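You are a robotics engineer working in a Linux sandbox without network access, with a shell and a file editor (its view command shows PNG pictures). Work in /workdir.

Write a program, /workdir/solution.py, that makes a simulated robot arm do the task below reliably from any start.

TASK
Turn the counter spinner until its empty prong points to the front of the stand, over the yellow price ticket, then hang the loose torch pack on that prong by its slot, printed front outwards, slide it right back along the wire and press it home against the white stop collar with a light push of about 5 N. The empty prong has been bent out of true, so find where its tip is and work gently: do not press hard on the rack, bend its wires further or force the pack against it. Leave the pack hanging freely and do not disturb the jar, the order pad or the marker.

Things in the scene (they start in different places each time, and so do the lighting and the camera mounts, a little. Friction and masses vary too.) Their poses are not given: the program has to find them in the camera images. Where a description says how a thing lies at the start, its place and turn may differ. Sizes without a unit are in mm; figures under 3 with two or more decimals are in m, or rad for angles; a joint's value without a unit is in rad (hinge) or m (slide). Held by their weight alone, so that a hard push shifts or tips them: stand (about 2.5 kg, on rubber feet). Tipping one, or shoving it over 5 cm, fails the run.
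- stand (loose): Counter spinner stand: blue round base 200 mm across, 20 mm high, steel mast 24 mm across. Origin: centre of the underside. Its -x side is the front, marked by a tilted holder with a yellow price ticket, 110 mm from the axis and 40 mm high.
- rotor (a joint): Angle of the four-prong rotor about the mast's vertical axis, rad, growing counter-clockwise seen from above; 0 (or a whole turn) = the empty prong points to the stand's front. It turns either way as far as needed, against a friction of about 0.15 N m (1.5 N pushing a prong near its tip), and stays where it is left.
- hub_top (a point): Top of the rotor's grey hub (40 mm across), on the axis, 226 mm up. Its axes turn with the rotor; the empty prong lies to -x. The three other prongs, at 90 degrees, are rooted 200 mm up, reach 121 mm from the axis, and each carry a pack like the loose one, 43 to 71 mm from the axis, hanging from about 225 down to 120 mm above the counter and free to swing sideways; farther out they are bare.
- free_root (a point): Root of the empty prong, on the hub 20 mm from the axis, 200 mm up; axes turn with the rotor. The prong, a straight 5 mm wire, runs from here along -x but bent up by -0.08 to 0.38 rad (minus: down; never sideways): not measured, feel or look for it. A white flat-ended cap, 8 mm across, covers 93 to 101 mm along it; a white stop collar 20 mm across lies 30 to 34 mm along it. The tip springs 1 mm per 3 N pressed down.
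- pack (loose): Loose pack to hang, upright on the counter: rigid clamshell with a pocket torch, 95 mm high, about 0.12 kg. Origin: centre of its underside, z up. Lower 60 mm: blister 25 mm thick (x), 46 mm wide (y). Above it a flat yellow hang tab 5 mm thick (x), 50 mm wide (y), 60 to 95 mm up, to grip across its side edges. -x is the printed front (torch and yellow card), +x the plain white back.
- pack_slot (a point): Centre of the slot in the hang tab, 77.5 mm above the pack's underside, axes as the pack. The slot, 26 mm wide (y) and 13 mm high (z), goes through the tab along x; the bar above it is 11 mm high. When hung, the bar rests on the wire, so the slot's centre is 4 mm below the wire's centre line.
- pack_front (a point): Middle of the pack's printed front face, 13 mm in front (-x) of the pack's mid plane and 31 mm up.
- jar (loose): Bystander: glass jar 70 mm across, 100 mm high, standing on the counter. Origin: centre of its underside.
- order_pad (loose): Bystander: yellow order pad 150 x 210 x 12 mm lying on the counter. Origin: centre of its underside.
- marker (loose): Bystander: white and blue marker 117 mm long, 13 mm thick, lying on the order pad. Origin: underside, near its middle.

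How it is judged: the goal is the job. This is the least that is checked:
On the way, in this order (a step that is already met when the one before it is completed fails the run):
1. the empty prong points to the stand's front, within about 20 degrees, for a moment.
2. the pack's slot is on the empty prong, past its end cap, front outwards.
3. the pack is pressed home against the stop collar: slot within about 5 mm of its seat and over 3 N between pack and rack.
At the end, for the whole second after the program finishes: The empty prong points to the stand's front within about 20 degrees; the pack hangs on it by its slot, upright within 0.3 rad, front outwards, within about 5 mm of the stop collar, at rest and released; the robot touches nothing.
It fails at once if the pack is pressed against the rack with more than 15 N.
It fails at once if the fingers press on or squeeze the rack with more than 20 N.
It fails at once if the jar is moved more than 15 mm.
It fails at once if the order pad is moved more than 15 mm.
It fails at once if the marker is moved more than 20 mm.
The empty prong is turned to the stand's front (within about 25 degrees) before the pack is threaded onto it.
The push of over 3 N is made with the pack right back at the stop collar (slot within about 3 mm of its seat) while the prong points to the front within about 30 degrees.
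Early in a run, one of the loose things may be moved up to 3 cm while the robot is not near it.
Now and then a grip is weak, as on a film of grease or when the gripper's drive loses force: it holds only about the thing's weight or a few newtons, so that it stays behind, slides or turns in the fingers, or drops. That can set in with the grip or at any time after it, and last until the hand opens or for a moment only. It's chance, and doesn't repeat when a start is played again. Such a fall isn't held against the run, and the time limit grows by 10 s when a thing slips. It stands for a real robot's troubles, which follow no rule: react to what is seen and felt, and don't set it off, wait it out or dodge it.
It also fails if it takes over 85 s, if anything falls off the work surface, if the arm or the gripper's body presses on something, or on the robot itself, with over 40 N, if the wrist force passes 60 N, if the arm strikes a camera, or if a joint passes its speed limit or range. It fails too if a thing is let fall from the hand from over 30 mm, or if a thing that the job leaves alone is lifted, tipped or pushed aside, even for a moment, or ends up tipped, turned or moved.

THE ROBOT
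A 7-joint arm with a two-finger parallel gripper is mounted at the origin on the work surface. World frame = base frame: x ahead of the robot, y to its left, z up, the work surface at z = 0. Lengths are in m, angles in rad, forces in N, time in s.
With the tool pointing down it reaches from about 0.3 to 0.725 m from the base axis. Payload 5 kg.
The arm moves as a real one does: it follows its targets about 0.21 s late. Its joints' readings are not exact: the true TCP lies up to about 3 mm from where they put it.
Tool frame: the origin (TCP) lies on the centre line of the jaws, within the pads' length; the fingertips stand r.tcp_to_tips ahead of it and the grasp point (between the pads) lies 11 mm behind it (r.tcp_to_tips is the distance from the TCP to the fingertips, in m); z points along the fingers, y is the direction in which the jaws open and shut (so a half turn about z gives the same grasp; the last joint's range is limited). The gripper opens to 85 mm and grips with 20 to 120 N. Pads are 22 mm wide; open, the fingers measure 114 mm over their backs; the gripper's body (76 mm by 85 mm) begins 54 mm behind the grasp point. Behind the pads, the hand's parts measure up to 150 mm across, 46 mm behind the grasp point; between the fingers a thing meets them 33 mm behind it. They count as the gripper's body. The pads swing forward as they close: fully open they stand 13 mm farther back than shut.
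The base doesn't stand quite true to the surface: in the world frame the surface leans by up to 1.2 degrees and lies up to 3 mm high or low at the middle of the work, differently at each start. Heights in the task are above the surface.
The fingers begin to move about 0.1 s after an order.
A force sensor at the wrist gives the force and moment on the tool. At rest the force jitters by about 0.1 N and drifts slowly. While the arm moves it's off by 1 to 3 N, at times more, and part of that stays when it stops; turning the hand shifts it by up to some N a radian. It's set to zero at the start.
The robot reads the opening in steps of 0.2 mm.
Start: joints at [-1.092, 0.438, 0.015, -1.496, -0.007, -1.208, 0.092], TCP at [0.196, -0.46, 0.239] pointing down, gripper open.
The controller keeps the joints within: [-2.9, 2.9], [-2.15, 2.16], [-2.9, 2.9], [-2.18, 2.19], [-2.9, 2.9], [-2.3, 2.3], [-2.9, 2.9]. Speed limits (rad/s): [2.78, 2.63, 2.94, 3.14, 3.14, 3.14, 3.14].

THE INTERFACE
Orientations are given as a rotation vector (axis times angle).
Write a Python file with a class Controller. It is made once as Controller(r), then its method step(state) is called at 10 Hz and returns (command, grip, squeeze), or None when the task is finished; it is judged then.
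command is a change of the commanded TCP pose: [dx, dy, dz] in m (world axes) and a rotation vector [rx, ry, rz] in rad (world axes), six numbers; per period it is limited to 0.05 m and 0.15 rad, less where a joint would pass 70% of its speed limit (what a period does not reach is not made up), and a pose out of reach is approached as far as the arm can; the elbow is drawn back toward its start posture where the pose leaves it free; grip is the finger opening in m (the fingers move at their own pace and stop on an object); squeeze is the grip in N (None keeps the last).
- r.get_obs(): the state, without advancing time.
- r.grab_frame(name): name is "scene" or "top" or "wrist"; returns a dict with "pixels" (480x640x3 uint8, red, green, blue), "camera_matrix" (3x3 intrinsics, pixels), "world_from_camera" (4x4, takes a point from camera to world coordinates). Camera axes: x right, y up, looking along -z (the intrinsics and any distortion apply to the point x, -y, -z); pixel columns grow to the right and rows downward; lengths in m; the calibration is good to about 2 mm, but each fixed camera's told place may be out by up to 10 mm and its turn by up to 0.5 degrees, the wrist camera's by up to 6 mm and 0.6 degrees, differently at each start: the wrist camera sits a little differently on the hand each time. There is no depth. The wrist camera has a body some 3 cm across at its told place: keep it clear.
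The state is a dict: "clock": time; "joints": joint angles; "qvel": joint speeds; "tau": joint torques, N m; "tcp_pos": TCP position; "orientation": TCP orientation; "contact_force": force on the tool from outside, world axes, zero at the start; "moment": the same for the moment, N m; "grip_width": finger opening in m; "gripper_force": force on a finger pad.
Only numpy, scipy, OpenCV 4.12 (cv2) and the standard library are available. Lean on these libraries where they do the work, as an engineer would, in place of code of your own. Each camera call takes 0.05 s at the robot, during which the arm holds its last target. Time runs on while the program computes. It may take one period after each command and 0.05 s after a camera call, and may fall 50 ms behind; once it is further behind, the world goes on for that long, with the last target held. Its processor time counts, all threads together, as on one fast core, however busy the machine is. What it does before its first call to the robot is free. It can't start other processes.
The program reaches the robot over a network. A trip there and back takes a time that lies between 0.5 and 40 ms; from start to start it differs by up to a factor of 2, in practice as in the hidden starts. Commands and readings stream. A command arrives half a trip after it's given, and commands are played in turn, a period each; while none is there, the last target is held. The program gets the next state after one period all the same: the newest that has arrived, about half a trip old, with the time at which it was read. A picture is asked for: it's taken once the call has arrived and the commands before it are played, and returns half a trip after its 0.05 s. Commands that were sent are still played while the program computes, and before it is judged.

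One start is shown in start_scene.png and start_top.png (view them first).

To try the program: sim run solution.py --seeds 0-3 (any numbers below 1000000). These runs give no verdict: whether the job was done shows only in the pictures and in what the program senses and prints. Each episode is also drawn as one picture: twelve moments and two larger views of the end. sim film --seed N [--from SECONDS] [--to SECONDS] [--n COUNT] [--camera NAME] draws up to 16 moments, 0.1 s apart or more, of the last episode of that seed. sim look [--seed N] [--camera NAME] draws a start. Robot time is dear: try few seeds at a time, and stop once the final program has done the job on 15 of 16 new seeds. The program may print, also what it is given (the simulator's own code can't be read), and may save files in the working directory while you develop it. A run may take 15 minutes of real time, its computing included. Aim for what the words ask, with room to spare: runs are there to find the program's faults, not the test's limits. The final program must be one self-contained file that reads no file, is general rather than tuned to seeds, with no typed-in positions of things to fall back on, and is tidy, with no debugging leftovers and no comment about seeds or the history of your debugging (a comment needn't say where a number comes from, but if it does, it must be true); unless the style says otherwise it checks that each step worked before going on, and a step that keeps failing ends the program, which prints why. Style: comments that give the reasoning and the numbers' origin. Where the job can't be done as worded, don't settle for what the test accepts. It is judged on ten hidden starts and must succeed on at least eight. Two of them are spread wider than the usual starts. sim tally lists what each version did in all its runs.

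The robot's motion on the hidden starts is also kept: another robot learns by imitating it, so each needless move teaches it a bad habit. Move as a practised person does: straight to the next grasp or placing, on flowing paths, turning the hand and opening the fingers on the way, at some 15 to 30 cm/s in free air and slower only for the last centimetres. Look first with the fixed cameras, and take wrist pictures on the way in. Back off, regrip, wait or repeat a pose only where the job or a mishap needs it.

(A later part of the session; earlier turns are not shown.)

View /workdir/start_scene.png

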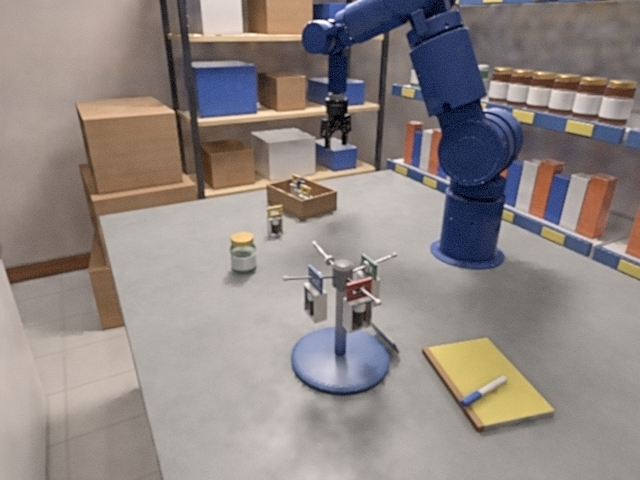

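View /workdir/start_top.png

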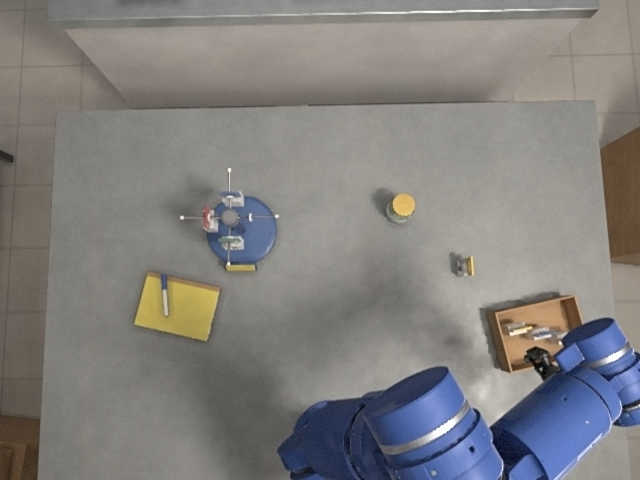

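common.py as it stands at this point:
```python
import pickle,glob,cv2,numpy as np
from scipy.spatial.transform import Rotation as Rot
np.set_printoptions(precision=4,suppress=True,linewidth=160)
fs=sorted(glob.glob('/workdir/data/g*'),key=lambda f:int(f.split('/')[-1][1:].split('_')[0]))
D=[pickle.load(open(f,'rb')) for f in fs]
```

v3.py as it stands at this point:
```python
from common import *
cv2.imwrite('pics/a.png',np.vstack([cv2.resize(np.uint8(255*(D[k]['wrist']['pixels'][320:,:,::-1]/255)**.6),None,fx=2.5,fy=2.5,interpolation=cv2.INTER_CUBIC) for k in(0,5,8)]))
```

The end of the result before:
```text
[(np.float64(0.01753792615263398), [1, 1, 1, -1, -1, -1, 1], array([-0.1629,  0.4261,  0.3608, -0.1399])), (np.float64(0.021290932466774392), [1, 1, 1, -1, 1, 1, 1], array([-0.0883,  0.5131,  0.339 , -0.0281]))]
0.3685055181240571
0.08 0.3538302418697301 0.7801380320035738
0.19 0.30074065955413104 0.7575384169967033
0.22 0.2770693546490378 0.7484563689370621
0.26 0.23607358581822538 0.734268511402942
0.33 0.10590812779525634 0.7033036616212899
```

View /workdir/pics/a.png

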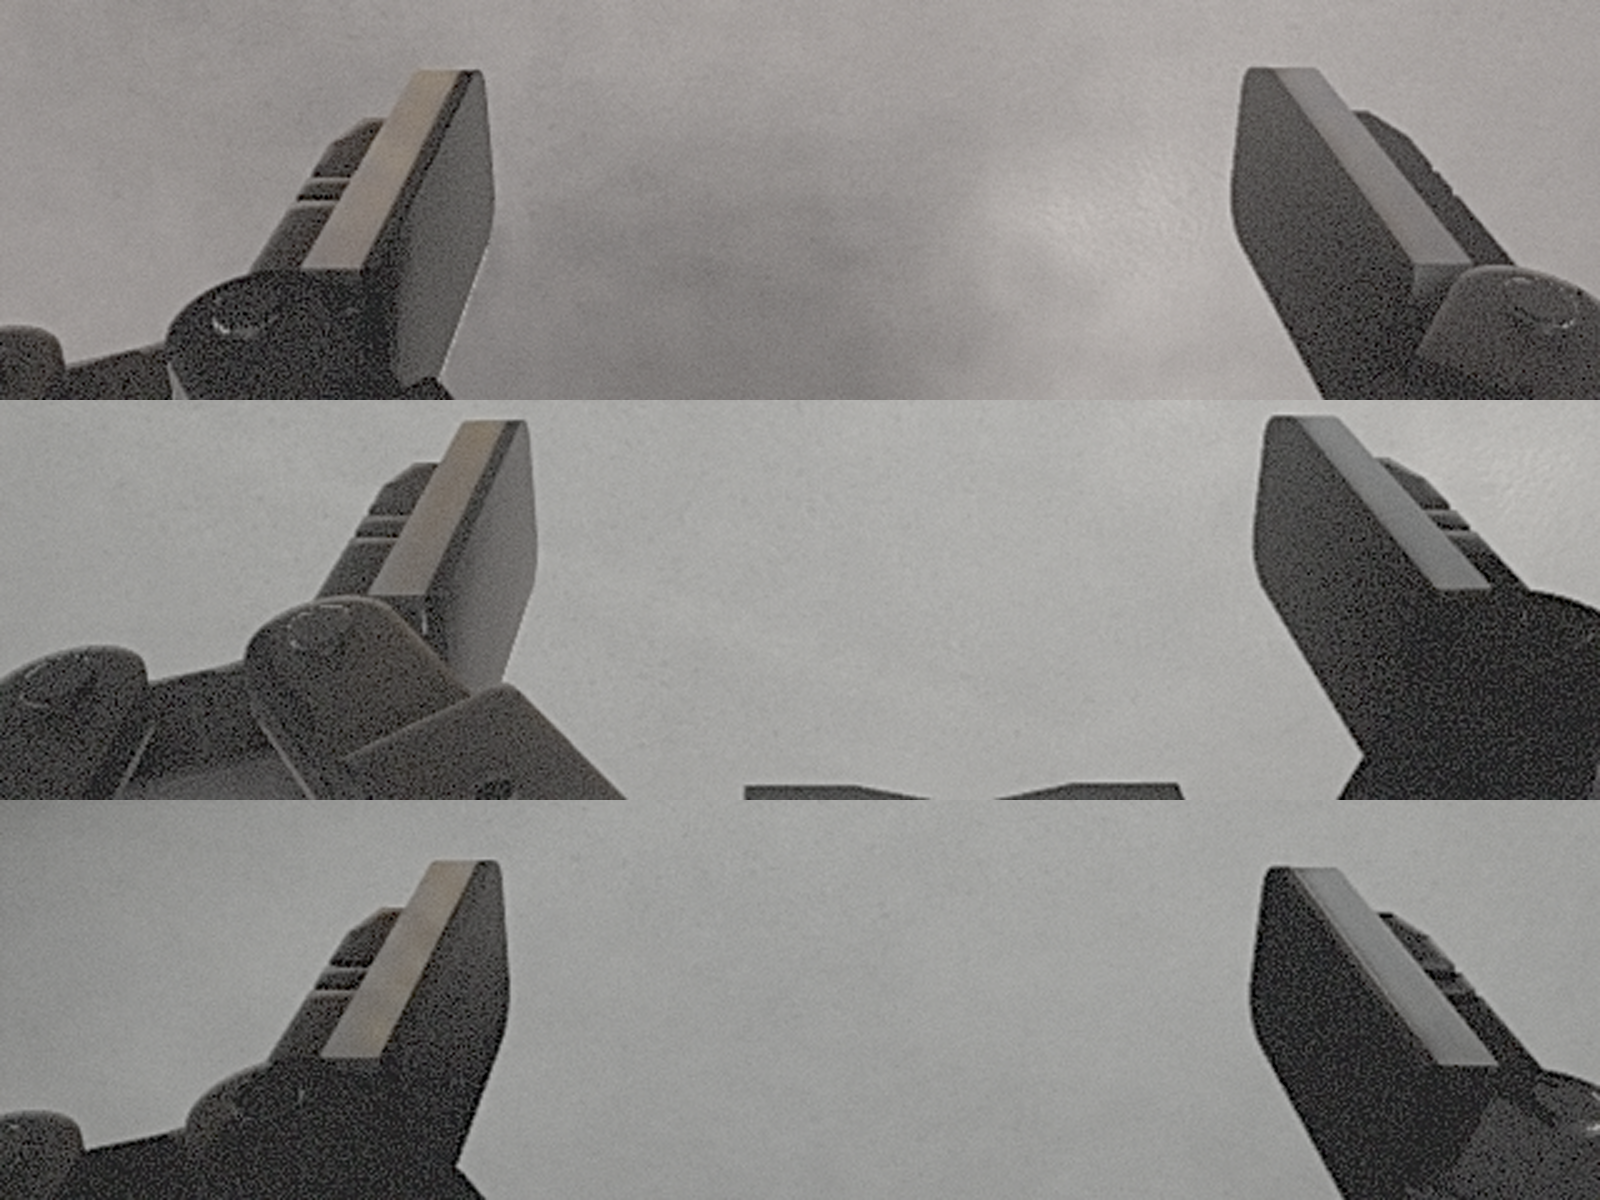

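```bash
cd /workdir; cat > eng.py <<'E'
import cv2
import numpy as np
from scipy import ndimage
from scipy.spatial.transform import Rotation

cv2.setNumThreads(1)
EX, EY, EZ = np.eye(3)
inv = np.linalg.inv
norm = np.linalg.norm

def pose(pos=(0, 0, 0), turn=(0, 0, 0)):
    T = np.eye(4)
    T[:3, :3] = cv2.Rodrigues(np.array(turn, float))[0]
    T[:3, 3] = pos
    return T

def apply(T, points):
    return points @ T[:3, :3].T + T[:3, 3]

def wrap(a):
    return (a + np.pi) % (2 * np.pi) - np.pi

class View:
    def __init__(self, frame):
        self.K = np.array(frame["camera_matrix"])
        self.T = np.array(frame["world_from_camera"]) @ np.diag([1.0, -1, -1, 1])
        smooth = cv2.GaussianBlur(frame["pixels"].astype(np.float32) / 255, (0, 0), 0.8)
        self.lab = cv2.cvtColor(smooth, cv2.COLOR_RGB2Lab)
        self.blocked = np.zeros(self.lab.shape[:2], np.uint8)
        self.smear = np.zeros(3)
    @property
    def eye(self): return self.T[:3, 3]
    def project(self, points):
        c = (points - self.eye) @ self.T[:3, :3]
        return c[..., :2] / np.maximum(c[..., 2:], 1e-3) * self.K[0, 0] + self.K[:2, 2]
    def at(self, uv):
        flat = uv.astype(np.float32).reshape(len(uv), -1, 2)
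        return cv2.remap(self.lab, flat, None, cv2.INTER_LINEAR, borderMode=cv2.BORDER_REPLICATE).reshape(*uv.shape[:-1], 3)
    def sample(self, points): return self.at(self.project(points))
    def sees(self, points, margin=4):
        uv = self.project(points)
        size = np.array(self.blocked.shape[::-1])
        col, row = np.moveaxis(np.clip(uv, 0, size - 1).astype(int), -1, 0)
        return np.all((uv > margin) & (uv < size - 1 - margin), -1) & (self.blocked[row, col] == 0)

def line(a, b, n, weight=1.0):
    a, b = np.array(a, float), np.array(b, float)
    share = (np.arange(n)[:, None] + 1) / (n + 1)
    return np.c_[a + share * (b - a), np.tile((b - a) / norm(b - a), (n, 1)), np.full(n, weight)]

def box_edges(lo, hi, spacing):
    rows = []
    for k in range(3):
        i, j = (k + 1) % 3, (k + 2) % 3
        for u in (lo[i], hi[i]):
            for v in (lo[j], hi[j]):
                a, b = np.array(lo), np.array(hi)
                a[[i, j]] = b[[i, j]] = u, v
                rows.append(line(a, b, int(np.ceil((hi[k] - lo[k]) / spacing))))
    return np.vstack(rows)

def behind_box(points, eye, lo, hi):
    ray = eye - points + 1e-12
    t0, t1 = (np.array(lo) + 1e-4 - points) / ray, (np.array(hi) - 1e-4 - points) / ray
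    enter, leave = np.minimum(t0, t1).max(1), np.maximum(t0, t1).min(1)
    return (enter < leave) & (leave > 0)

def rod_sides(eye, x0, x1, radius, n, weight):
    d = np.hypot(eye[1], eye[2])
    mid, half = np.arctan2(eye[2], eye[1]), np.arccos(min(radius / d, 1))
    return np.vstack([line([x0, radius*np.cos(a), radius*np.sin(a)], [x1, radius*np.cos(a), radius*np.sin(a)], n, weight) for a in (mid - half, mid + half)])

def rod_rim(eye, x, facing, radius, n, weight=1.0):
    a = (np.arange(n) + .5) * 2 * np.pi / n
    out = np.c_[0 * a, np.cos(a), np.sin(a)]
    side, end = out @ eye > radius, (eye[0] - x) * facing > 0
    rows = np.c_[x * EX + radius * out, np.cross(EX, out), np.full(n, weight)]
    return rows[side != end]

def prong_edges(eye, bare):
    rows = [rod_sides(eye, .093, .101, .004, 4, 1), rod_rim(eye, .101, 1, .004, 16), rod_rim(eye, .093, -1, .004, 8, .5),
            rod_sides(eye, .038 if bare else .058, .090, .0025, 8, .4)]
    if bare:
        rows += [rod_sides(eye, .030, .034, .010, 3, 1), rod_rim(eye, .034, 1, .010, 28), rod_rim(eye, .030, -1, .010, 28)]
    return np.vstack(rows)

BLISTER = (-.0125, -.023, 0), (.0125, .023, .060)
TAB = (-.0025, -.025, .060), (.0025, .025, .095)
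SLOT = np.array([0, 0, .0775])

class Model:
    """x: parameters; cov"""
    def __init__(self, x, sigma):
        self.x, self.cov = np.array(x, float), np.diag(np.square(sigma))
        self.hits = 0
    @property
    def sigma(self): return np.sqrt(np.diag(self.cov))
    def loosen(self, sigma): self.cov = self.cov + np.diag(np.square(sigma))
    def outline(self, view, x):
        frames = self.frames(x)
        parts = [self.edges(k, apply(inv(T), view.eye)) for k, T in enumerate(frames)]
        part = np.repeat(np.arange(len(parts)), [len(p) for p in parts])
        rows = np.vstack(parts)
        def place(x, local):
            T = np.array(self.frames(x))[part]
            return np.einsum("nij,nj->ni", T[:, :3, :3], local) + T[:, :3, 3]
        P = place(x, rows[:, :3])
        uv = view.project(P)
        along = view.project(place(x, rows[:, :3] + 1e-4 * rows[:, 3:6])) - uv
        along /= norm(along, axis=1, keepdims=True) + 1e-12
        normal = along[:, ::-1] * [1, -1]
        moved = [place(x + 1e-5 * e, rows[:, :3]) for e in np.eye(len(x))] + [P - 1e-5 * e for e in np.eye(3)]
        J = (view.project(np.array(moved)) - uv).transpose(1, 2, 0) / 1e-5
        ok = view.sees(P)
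        return uv[ok], normal[ok], J[ok], rows[ok, 6]

    def search(self, view, offsets):
        uv, normal, J, w = self.outline(view, self.x)
        if len(uv) < 20: return self.x
        keep = slice(None, None, 1 + len(uv) // 120)
        uv, normal, J, w = uv[keep], normal[keep], J[keep], w[keep]
        maps = view.edge_maps()
        at = np.rint((uv + np.einsum("nik,mk->mni", J[..., :-3], offsets, optimize=True)) / 2).astype(int)
        way = np.rint(np.arctan2(normal[:, 1], normal[:, 0]) / np.pi * len(maps)).astype(int) % len(maps)
        score = maps[way, at[..., 1].clip(0, maps.shape[1] - 1), at[..., 0].clip(0, maps.shape[2] - 1)] @ w
        return self.x + offsets[score.argmax()]

    def fit(self, view, start=None, reaches=(8, 4, 3), need=.5):
        n = len(self.x)
        jitter = np.eye(3) * JITTER ** 2 + np.outer(view.smear, view.smear)
        info = np.zeros((n + 3, n + 3)); info[:n, :n] = inv(self.cov); info[n:, n:] = inv(jitter)
        x, shift = (self.x if start is None else start).copy(), np.zeros(3)
        self.dbg = None
        for reach in reaches:
            uv, normal, J, w = self.outline(view, x)
            if len(uv) < 20: return False
            uv = uv + J[..., n:] @ shift
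            gap, strength = view.nearest_edge(uv, normal, reach)
            A = np.einsum("ni,nik->nk", normal, J)
            w0 = w * np.clip(strength / 3 - .3, 0, 1)
            step = np.zeros(n + 3)
            for scale in reach * np.array([.6, .4, .25, .2, .2]):
                res = gap - A @ step
                W = w0 / (1 + (res / scale) ** 2) ** 2 / PIX ** 2
                H = info + A.T @ (A * W[:, None])
                step = np.linalg.solve(H, A.T @ (W * gap) - info @ np.r_[x - self.x, shift])
            x, shift = x + step[:n], shift + step[n:]
        good = (np.abs(res) < 1.2) & (w0 > 0)
        self.share = w @ good / w.sum()
        self.dbg = (uv + J @ step, normal, res, good, shift, x)
        if self.share < need: return False
        self.x, self.cov = x, inv(H)[:n, :n]
        self.hits += 1
        return True
JITTER = .00015
PIX = 1.0

def nearest_edge(self, uv, normal, reach):
    s = np.arange(-reach - 1, reach + 1.1, .5)
    along = normal[:, ::-1] * [1, -1]
    grid = uv[:, None, None] + s[:, None, None] * normal[:, None, None] + np.array([-1.5, 0, 1.5])[:, None] * along[:, None, None]
    profile = self.at(grid).mean(2)
    g = norm(profile[:, 2:] - profile[:, :-2], axis=2)
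    left, mid, right = g[:, :-2], g[:, 1:-1], g[:, 2:]
    s = s[2:-2]
    score = np.where((mid >= left) & (mid > right), np.sqrt(mid), 0) * np.exp(-(s / reach) ** 2)
    k = np.arange(len(uv)), score.argmax(1)
    bow = np.minimum(left[k] - 2 * mid[k] + right[k], -1e-6)
    return s[k[1]] + np.clip(.25 * (left[k] - right[k]) / bow, -.25, .25), mid[k] * (score[k] > 0)
View.nearest_edge = nearest_edge
def edge_maps(self):
    half = cv2.resize(self.lab, None, fx=.5, fy=.5, interpolation=cv2.INTER_AREA)
    gx, gy = cv2.Sobel(half, -1, 1, 0, scale=1/8), cv2.Sobel(half, -1, 0, 1, scale=1/8)
    add = np.ones((1, 3), np.float32)
    xx, xy, yy = (cv2.transform(m, add) for m in (gx * gx, gx * gy, gy * gy))
    gain = 1 / (xx + yy + 4)
    maps = []
    for a in np.arange(8) * np.pi / 8:
        c, s = float(np.cos(a)), float(np.sin(a))
        m = ((c * c * xx + 2 * c * s * xy + s * s * yy) * gain) ** 2
        m[self.blocked[::2, ::2] > 0] = 0
        m = cv2.GaussianBlur(m, (0, 0), 1.0)
        m[[0, -1]] = m[:, [0, -1]] = 0
        maps.append(m)
    return np.array(maps)
View.edge_maps = edge_maps

class Rack(Model):
    # x y z, lean x, lean y, angle of the empty prong, bend
    def frames(self, x):
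        rotor = pose(x[:3], [x[3], x[4], 0]) @ pose(turn=x[5] * EZ)
        return [rotor @ pose(turn=k * np.pi / 2 * EZ) @ pose(.020 * EX, -x[6] * EY * (k == 0)) for k in range(4)] + [rotor @ pose(turn=-np.pi / 2 * EY)]
    def edges(self, k, eye):
        if k < 4: return prong_edges(eye, k == 0)
        return rod_rim(eye, HUBZ, 1, .020, 32)
HUBZ=.023
class Pack(Model):
    EDGES = np.vstack([box_edges(*BLISTER, .005), box_edges(*TAB, .004)])
    def __init__(self, T, sigma):
        super().__init__(np.zeros(6), sigma); self.base = T
    def frames(self, x):
        return [self.base @ pose(SLOT + x[:3], x[3:]) @ pose(-SLOT)]
    @property
    def T(self): return self.frames(self.x)[0]
    def edges(self, k, eye):
        rows = self.EDGES
        rows = rows[~behind_box(rows[:, :3], eye, *BLISTER) & ~behind_box(rows[:, :3], eye, *TAB)]
        f = .0025 * np.sign(eye[0])
        c = [[f, -.013, .071], [f, .013, .071], [f, .013, .084], [f, -.013, .084]]
        return np.vstack([rows] + [line(c[i - 1], c[i], 4 + 4 * (i % 2)) for i in range(4)])
class Pads(Model):
    def frames(self, x): return [pose(x[:3])]
    def edges(self, k, eye):
        rows = []
        for y in (-self.half, self.half):
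            o = y + np.sign(y) * .0075
            rows += [line([-.008, y, TIP], [.008, y, TIP], 12), line([-.011, y, TIP - .003], [-.011, y, TIP - .022], 12),
                     line([.011, y+np.sign(y)*.001, TIP], [.011, o, TIP], 8), line([.011, o, TIP], [.011, o, TIP - .009], 6)]
        return np.vstack(rows)
TIP=-.005
def lattice(n, axes):
    g = np.meshgrid(*[np.arange(-r, r + s / 2, s) for r, s in axes.values()])
    out = np.zeros((g[0].size, n)); out[:, list(axes)] = np.stack([a.ravel() for a in g], 1)
    return out
E
cat > dbg.py <<'E'
from common import *
def draw(frame,m,z=1,box=None):
    im=frame['pixels'][...,::-1].copy()
    if box: im=im[box[1]:box[3],box[0]:box[2]]
    im=cv2.resize(im,None,fx=z,fy=z,interpolation=cv2.INTER_CUBIC)
    if m.dbg:
        uv,n,res,good=m.dbg[:4]
        for p,g in zip(uv-(box[:2] if box else 0),good): cv2.circle(im,tuple(np.int32(np.rint(((p+.5)*z-.5)*16))),16,(0,255,0) if g else (0,0,255),-1,cv2.LINE_AA,4)
    return im
def sheet(ims,n,name='pics/a.png'):
    ims=list(ims)
    while len(ims)%n: ims.append(ims[0]*0)
    cv2.imwrite(name,np.vstack([np.hstack(ims[i:i+n]) for i in range(0,len(ims),n)]))
E
cat > t1.py <<'E'
from dbg import *
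from eng import *
import time
ims=[];X=[]
for d in D:
    v=View(d['wrist']);o=d['obs'];v.T=inv(pose(o['tcp_pos'],o['orientation']))@v.T
    m=Pads([0,0,0],[.004]*3);m.half=o['grip_width']/2
    t=time.process_time()
    s=m.search(v,lattice(3,{0:(.008,.001),1:(.008,.001),2:(.008,.002)}))
    print(m.fit(v,s),m.x*1e3,m.sigma*1e3,m.share,time.process_time()-t);X.append(m.x)
    ims.append(draw(d['wrist'],m,1.5,(100,320,620,480)))
print(np.mean(X,0)*1e3,np.std(X,0)*1e3)
sheet(ims,2)
E
python3 t1.py
```

View /workdir/pics/a.png

```text
True [-4.0105 -4.5782 -2.0644] [0.1974 0.1607 0.2327] 0.881578947368421 0.06983990099999993
True [-5.9627  0.3364 -0.7348] [0.1837 0.1597 0.2264] 0.7368421052631579 0.09076952699999996
True [-1.4114 -0.3954 -3.575 ] [0.1976 0.161  0.2294] 0.5921052631578947 0.078454668
True [-4.6985  1.1693 -2.8591] [0.2355 0.1633 0.2414] 0.5789473684210527 0.06485732600000005
True [2.6041 0.9175 1.4579] [0.185  0.1604 0.2308] 0.631578947368421 0.07588087900000007
True [-0.4571 -0.4931  3.5902] [0.2113 0.1633 0.2498] 0.5657894736842105 0.06551581700000009
True [-1.5939 -2.1725 -2.66  ] [0.205  0.1622 0.2367] 0.5789473684210527 0.07777199999999995
True [-1.7425  1.3124 -5.3465] [0.1975 0.1608 0.2245] 0.5394736842105263 0.06898727799999982
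True [-2.8218 -2.56   -2.6509] [0.1862 0.1603 0.2243] 0.6052631578947368 0.06484397099999972
True [-1.7416  1.8404 -2.7608] [0.1862 0.1607 0.2261] 0.6842105263157895 0.06592008199999988
True [-5.2183 -4.34    1.743 ] [0.2004 0.1614 0.2367] 0.6710526315789473 0.0637259440000002
True [-6.2693  1.2275  0.3251] [0.1885 0.1602 0.2291] 0.6052631578947368 0.0675331159999999
[-2.7769 -0.6446 -1.2946] [2.4709 2.149  2.4852]
```

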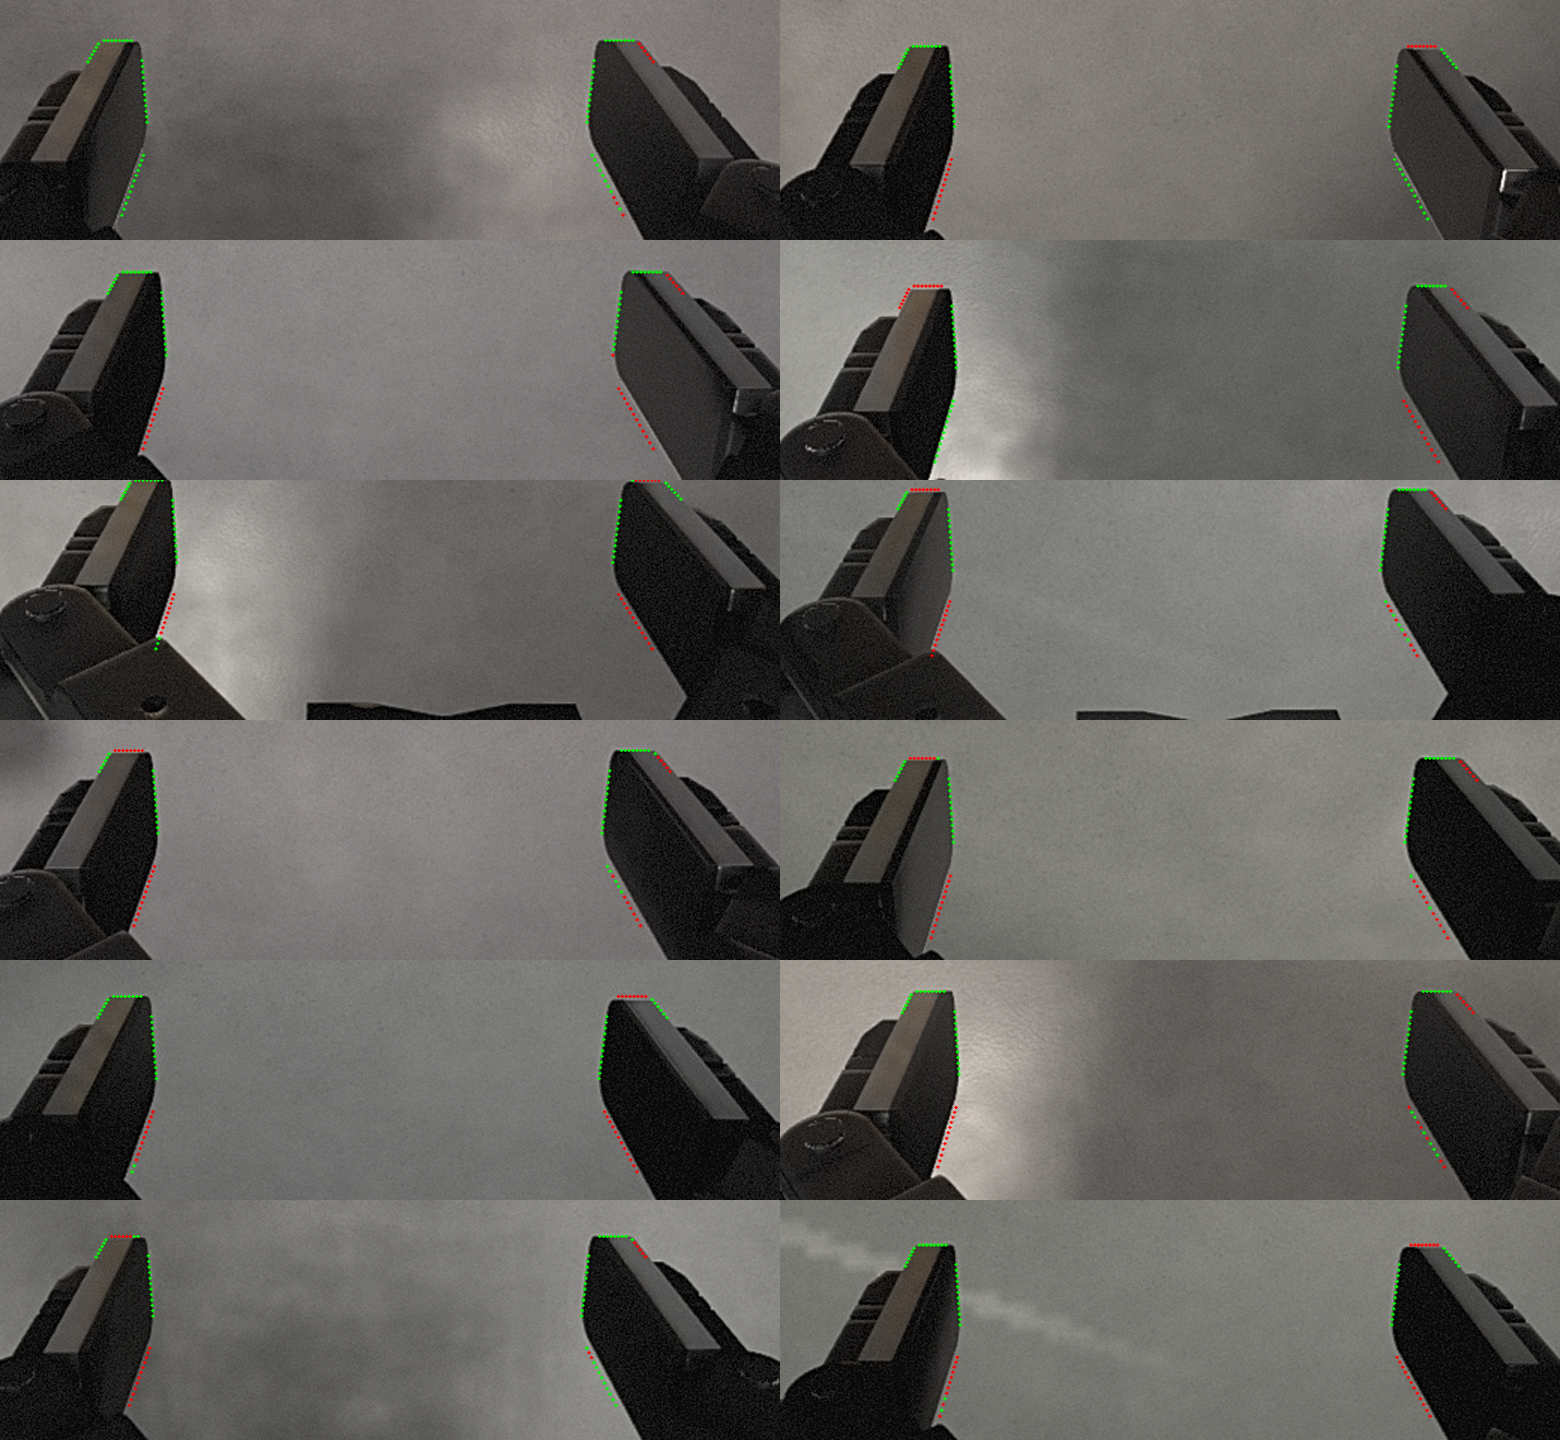

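```bash
cd /workdir; cat > t2.py <<'E'
from dbg import *
from eng import *
import time,sys
E=[pickle.load(open(f,'rb')) for f in sorted(glob.glob('data/e1*'))]
ims=[];pim=[];OUT=[]
for log,fr,(S,P,top) in E:
    v=View(fr[0][0]);o=log[0][0];HE=inv(pose(D[0]['obs']['tcp_pos'],D[0]['obs']['orientation']))@View(D[0]['wrist']).T;v.T=HE
    m=Pads([0,0,0],[.004]*3);m.half=.0425
    m.fit(v,m.search(v,lattice(3,{0:(.008,.001),1:(.008,.001),2:(.008,.002)})));off=m.x;print('mount',off*1e3)
    rack=Rack([*S[0],.2,0,0,S[4],.15],[.02,.02,.005,.012,.012,.06,.15])
    pack=Pack(pose([*P[0],0],P[1]*EZ),[.02,.02,.005,.012,.012,.2])
    ts=np.array([l[0]['clock'] for l in log]);ps=np.array([l[0]['tcp_pos'] for l in log]);vs=np.gradient(ps,ts,axis=0);obs=[]
    for i,(f,o,k) in enumerate(fr):
        t=time.process_time()
        v=View(f);hand=v.T@inv(HE);v.T=hand@pose(-off)@HE;v.blocked[320:]=1
        vel=vs[min(k+1,len(vs)-1)];v.smear=vel*.015
        if v.sees(rack.x[:3][None],-60 if rack.hits else 10)[0]:
            s=rack.search(v,lattice(7,{0:(.04,.002),1:(.04,.002),5:(.06,.03)})) if not rack.hits else None
            ok=rack.fit(v,s)
            if rack.dbg:
                print(i,'rack',ok,'%.2f'%rack.share,rack.x,rack.sigma[[2,6]],'shift',rack.dbg[4]*1e3,'v',vel,'%.3f'%(time.process_time()-t))
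                ims.append(draw(f,rack,1))
                if ok: obs.append(('rack',f,hand,vel,rack.dbg[5],rack.dbg[4]))
        t=time.process_time()
        if v.sees(apply(pack.T,np.array([[0,0,0],[0,0,.095]])),20).all():
            s=pack.search(v,lattice(6,{0:(.04,.002),1:(.04,.002),5:(.2,.1)})) if not pack.hits else None
            ok=pack.fit(v,s);print(i,'pack',ok,'%.2f'%pack.share,pack.x,'shift',pack.dbg[4]*1e3,'v',vel,'%.3f'%(time.process_time()-t))
            c=np.clip(pack.dbg[0].mean(0).astype(int),80,[560,400]);pim.append(draw(f,pack,2,(c[0]-80,c[1]-80,c[0]+80,c[1]+80)))
            if ok: obs.append(('pack',f,hand,vel,pack.T,pack.dbg[4]))
    OUT.append((off,HE,obs))
pickle.dump(OUT,open('data/t2.pk','wb'))
sheet(ims[::3],3);sheet(pim[::2],6,'pics/b.png')
E
python3 t2.py
```

View /workdir/pics/a.png

View /workdir/pics/b.png

```text
mount [-5.8703  0.35   -0.6656]
6 rack True 0.66 [ 0.4772  0.0148  0.1974  0.0007 -0.0012  0.2434  0.15  ] [0.0034 0.15  ] shift [0.067  0.1416 0.047 ] v [0.0703 0.1484 0.0468] 0.253
7 rack False 0.40 [ 0.4772  0.0148  0.1974  0.0007 -0.0012  0.2434  0.15  ] [0.0034 0.15  ] shift [0.2394 0.4588 0.0379] v [0.0445 0.0968 0.0112] 0.145
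7 pack True 0.90 [-0.0252 -0.0161 -0.0038 -0.0018  0.0122  0.0195] shift [-0.0592 -0.1301 -0.0115] v [0.0445 0.0968 0.0112] 0.533
8 rack False 0.28 [ 0.4772  0.0148  0.1974  0.0007 -0.0012  0.2434  0.15  ] [0.0034 0.15  ] shift [0.0276 0.0323 0.0351] v [-0.0067 -0.012  -0.0152] 0.158
8 pack True 0.92 [-0.0249 -0.0162 -0.0042 -0.0027  0.0127  0.0192] shift [ 0.1771 -0.004   0.104 ] v [-0.0067 -0.012  -0.0152] 0.047
9 rack False 0.26 [ 0.4772  0.0148  0.1974  0.0007 -0.0012  0.2434  0.15  ] [0.0034 0.15  ] shift [0.8568 0.5681 1.4244] v [-0.0772 -0.0512 -0.1289] 0.130
9 pack True 0.91 [-0.0249 -0.0161 -0.0044 -0.0028  0.0127  0.0192] shift [0.1883 0.1027 0.3528] v [-0.0772 -0.0512 -0.1289] 0.011
10 rack False 0.32 [ 0.4772  0.0148  0.1974  0.0007 -0.0012  0.2434  0.15  ] [0.0034 0.15  ] shift [-0.0081 -0.0006  0.0019] v [-0.0065 -0.0084  0.0003] 0.037
11 rack False 0.35 [ 0.4772  0.0148  0.1974  0.0007 -0.0012  0.2434  0.15  ] [0.0034 0.15  ] shift [-0.051   0.0952  0.0017] v [ 0.0347 -0.0676  0.0003] 0.035
12 rack False 0.31 [ 0.4772  0.0148  0.1974  0.0007 -0.0012  0.2434  0.15  ] [0.0034 0.15  ] shift [ 0.2543 -0.727  -0.0123] v [ 0.0617 -0.1789 -0.003 ] 0.036
12 pack True 0.88 [-0.0255 -0.0163 -0.0035 -0.0019  0.0115  0.0193] shift [-0.3462  0.2438  0.0539] v [ 0.0617 -0.1789 -0.003 ] 0.012
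13 rack False 0.41 [ 0.4772  0.0148  0.1974  0.0007 -0.0012  0.2434  0.15  ] [0.0034 0.15  ] shift [ 0.5075 -1.5822 -0.0491] v [ 0.0598 -0.1926 -0.0049] 0.036
13 pack True 0.81 [-0.0262 -0.0165 -0.0025 -0.001   0.0103  0.0188] shift [-0.5334  0.3544  0.0764] v [ 0.0598 -0.1926 -0.0049] 0.011
14 pack True 0.70 [-0.0266 -0.0166 -0.0018 -0.0009  0.0092  0.0181] shift [-0.5951  0.9323  0.1025] v [ 0.0316 -0.1017 -0.0065] 0.011
15 pack True 0.91 [-0.0268 -0.0166 -0.0015 -0.0005  0.0085  0.0184] shift [-0.51    0.0969  0.2895] v [ 0.0031 -0.0123 -0.0162] 0.011
16 pack True 0.96 [-0.0269 -0.0165 -0.0015 -0.0009  0.0087  0.0187] shift [-0.4137  0.0711  2.69  ] v [ 0.0044 -0.003  -0.0817] 0.011
17 pack True 0.91 [-0.027  -0.0164 -0.0015 -0.0012  0.0089  0.0188] shift [-0.2141  0.175   3.1386] v [-0.0036 -0.0089 -0.1131] 0.011
18 pack True 0.92 [-0.027  -0.0164 -0.0015 -0.0015  0.0092  0.0189] shift [-0.2275  0.0182  3.2541] v [ 0.0035 -0.0015 -0.1223] 0.011
19 pack True 0.88 [-0.027  -0.0164 -0.0016 -0.0018  0.0095  0.0188] shift [-0.0889 -0.1141  2.7779] v [ 0.003   0.0027 -0.1125] 0.011
20 pack True 0.91 [-0.027  -0.0164 -0.0017 -0.0021  0.01    0.0188] shift [ 0.0698 -0.2038  2.5234] v [-0.      0.0024 -0.0815] 0.011
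21 pack True 0.73 [-0.027  -0.0164 -0.0019 -0.0024  0.0102  0.0191] shift [-0.2004 -0.3586  0.1197] v [ 0.0007 -0.0003 -0.0021] 0.010
mount [-1.6058 -2.1641 -2.6121]
9 rack True 0.54 [0.5747 0.1544 0.2002 0.     0.0009 5.136  0.0974] [0.001  0.0279] shift [0.0129 0.0245 0.003 ] v [0.0622 0.1207 0.0154] 0.289
10 rack False 0.44 [0.5747 0.1544 0.2002 0.     0.0009 5.136  0.0974] [0.001  0.0279] shift [-0.0325 -0.061  -0.0098] v [0.038  0.0756 0.0067] 0.145
11 rack False 0.42 [0.5747 0.1544 0.2002 0.     0.0009 5.136  0.0974] [0.001  0.0279] shift [-0.125   0.0206 -0.1226] v [-0.0094 -0.0018 -0.021 ] 0.133
12 rack False 0.41 [0.5747 0.1544 0.2002 0.     0.0009 5.136  0.0974] [0.001  0.0279] shift [-0.6219 -0.4287 -0.977 ] v [-0.0749 -0.0551 -0.1227] 0.037
13 rack False 0.37 [0.5747 0.1544 0.2002 0.     0.0009 5.136  0.0974] [0.001  0.0279] shift [-0.0178  0.004  -0.0004] v [-0.0031 -0.0077  0.0002] 0.035
14 rack False 0.43 [0.5747 0.1544 0.2002 0.     0.0009 5.136  0.0974] [0.001  0.0279] shift [-0.2249  0.3015 -0.0682] v [ 0.0358 -0.051   0.0115] 0.035
15 rack False 0.36 [0.5747 0.1544 0.2002 0.     0.0009 5.136  0.0974] [0.001  0.0279] shift [ 0.0112 -0.0486  0.0105] v [ 0.0708 -0.1765 -0.0014] 0.036
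16 rack False 0.30 [0.5747 0.1544 0.2002 0.     0.0009 5.136  0.0974] [0.001  0.0279] shift [ 1.0133 -2.278  -0.0401] v [ 0.0881 -0.2014 -0.0038] 0.035
17 pack True 0.94 [-0.0244  0.0101 -0.0005 -0.0016  0.0126  0.0087] shift [ 0.0242 -0.0597 -0.0016] v [ 0.079  -0.1826 -0.0064] 0.142
18 pack True 0.93 [-0.024   0.0104 -0.0011 -0.0017  0.0149  0.0109] shift [ 0.0177  0.17   -0.0016] v [ 0.0344 -0.0841 -0.0067] 0.047
19 pack True 0.99 [-0.0238  0.0106 -0.0009 -0.0018  0.0159  0.0104] shift [ 0.1112  0.0303 -0.0646] v [ 0.0025 -0.0084 -0.0181] 0.035
20 pack True 0.98 [-0.0237  0.0106 -0.001  -0.0015  0.0165  0.0105] shift [ 0.0738 -0.0043 -0.1469] v [-0.0044 -0.0171 -0.081 ] 0.047
21 pack True 0.98 [-0.0237  0.0105 -0.001  -0.0014  0.017   0.0108] shift [ 0.0686  0.0128 -0.4583] v [ 0.0051  0.0071 -0.1104] 0.046
22 pack True 0.97 [-0.0237  0.0105 -0.0011 -0.0013  0.0173  0.0105] shift [ 0.0921 -0.0398  0.0447] v [ 0.0028  0.001  -0.1221] 0.011
23 pack True 0.94 [-0.0237  0.0104 -0.0011 -0.0011  0.0176  0.0108] shift [ 0.1277 -0.0873  0.2147] v [ 0.0004  0.0011 -0.1174] 0.010
24 pack True 0.98 [-0.0237  0.0104 -0.0012 -0.0011  0.0179  0.0109] shift [ 0.13   -0.1054  0.6714] v [-0.      0.0008 -0.0801] 0.011
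25 pack True 0.99 [-0.0237  0.0103 -0.0017 -0.0012  0.0181  0.011 ] shift [ 0.1365 -0.2007  0.0834] v [-0.0017  0.0005 -0.0044] 0.011
mount [-4.008  -4.5678 -1.9672]
4 pack True 0.97 [-0.0053  0.0193  0.0013 -0.0083 -0.0026 -0.0079] shift [0.023  0.0348 0.0043] v [0.1172 0.1677 0.0268] 0.479
10 rack True 0.55 [ 0.6817  0.1507  0.1981 -0.002  -0.0017  5.5712  0.15  ] [0.0015 0.15  ] shift [0.125  0.201  0.0227] v [0.0721 0.1143 0.0121] 0.283
11 rack False 0.34 [ 0.6817  0.1507  0.1981 -0.002  -0.0017  5.5712  0.15  ] [0.0015 0.15  ] shift [0.0366 0.1004 0.0105] v [0.0435 0.0706 0.0056] 0.143
12 rack False 0.42 [ 0.6817  0.1507  0.1981 -0.002  -0.0017  5.5712  0.15  ] [0.0015 0.15  ] shift [ 0.0204 -0.0101  0.0518] v [-0.0106  0.0036 -0.0402] 0.132
13 rack False 0.41 [ 0.6817  0.1507  0.1981 -0.002  -0.0017  5.5712  0.15  ] [0.0015 0.15  ] shift [-0.1472 -0.1061 -0.2284] v [-0.0796 -0.0549 -0.118 ] 0.037
14 rack False 0.30 [ 0.6817  0.1507  0.1981 -0.002  -0.0017  5.5712  0.15  ] [0.0015 0.15  ] shift [-0.0151  0.0128  0.003 ] v [-0.0017 -0.0036  0.0021] 0.035
15 rack False 0.33 [ 0.6817  0.1507  0.1981 -0.002  -0.0017  5.5712  0.15  ] [0.0015 0.15  ] shift [0.0162 0.115  0.0037] v [-0.0122 -0.04    0.0004] 0.037
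16 rack False 0.41 [ 0.6817  0.1507  0.1981 -0.002  -0.0017  5.5712  0.15  ] [0.0015 0.15  ] shift [-0.0137 -0.0304  0.0098] v [-0.0254 -0.1398  0.0025] 0.036
17 rack True 0.88 [ 0.6808  0.1495  0.1982 -0.0042 -0.0018  5.5713  0.15  ] [0.0015 0.15  ] shift [-0.2423 -1.4244  0.012 ] v [-0.0383 -0.1976  0.0026] 0.034
20 pack True 0.89 [-0.0046  0.0199 -0.0003 -0.0094 -0.0074 -0.0096] shift [-0.9227 -4.2199 -0.0882] v [-0.039  -0.1703 -0.0039] 0.011
21 pack True 0.90 [-0.0051  0.0194  0.0003 -0.0094 -0.009  -0.0096] shift [-0.7952 -3.1506 -0.0983] v [-0.0306 -0.1073 -0.0034] 0.011
22 pack True 0.92 [-0.0074  0.0173  0.0027 -0.0074 -0.0111 -0.0107] shift [ 0.0966 -0.179  -0.0979] v [-0.0002 -0.0058 -0.0166] 0.011
23 pack True 0.96 [-0.0075  0.0171  0.0028 -0.0075 -0.0124 -0.0097] shift [ 0.0707 -0.1539 -0.2435] v [-0.0045 -0.0132 -0.0818] 0.011
24 pack True 0.92 [-0.0075  0.0171  0.0028 -0.0079 -0.0131 -0.009 ] shift [ 0.0709 -0.0734  0.2793] v [ 0.0029  0.0016 -0.1146] 0.011
25 pack True 0.97 [-0.0075  0.017   0.0027 -0.0082 -0.0134 -0.008 ] shift [ 0.0989 -0.1006  0.51  ] v [ 0.0028  0.0008 -0.1268] 0.012
26 pack True 1.00 [-0.0075  0.017   0.0026 -0.0086 -0.0138 -0.0074] shift [ 0.0703 -0.0318  0.6625] v [ 0.0018  0.001  -0.1173] 0.011
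27 pack True 0.94 [-0.0074  0.0171  0.0023 -0.0091 -0.0142 -0.0067] shift [0.0624 0.0267 0.6848] v [ 0.0006  0.0007 -0.0782] 0.011
28 pack True 0.91 [-0.0073  0.0171  0.0017 -0.0095 -0.0146 -0.0059] shift [ 0.0104 -0.0081  0.0659] v [-0.001   0.0005 -0.0017] 0.011
```

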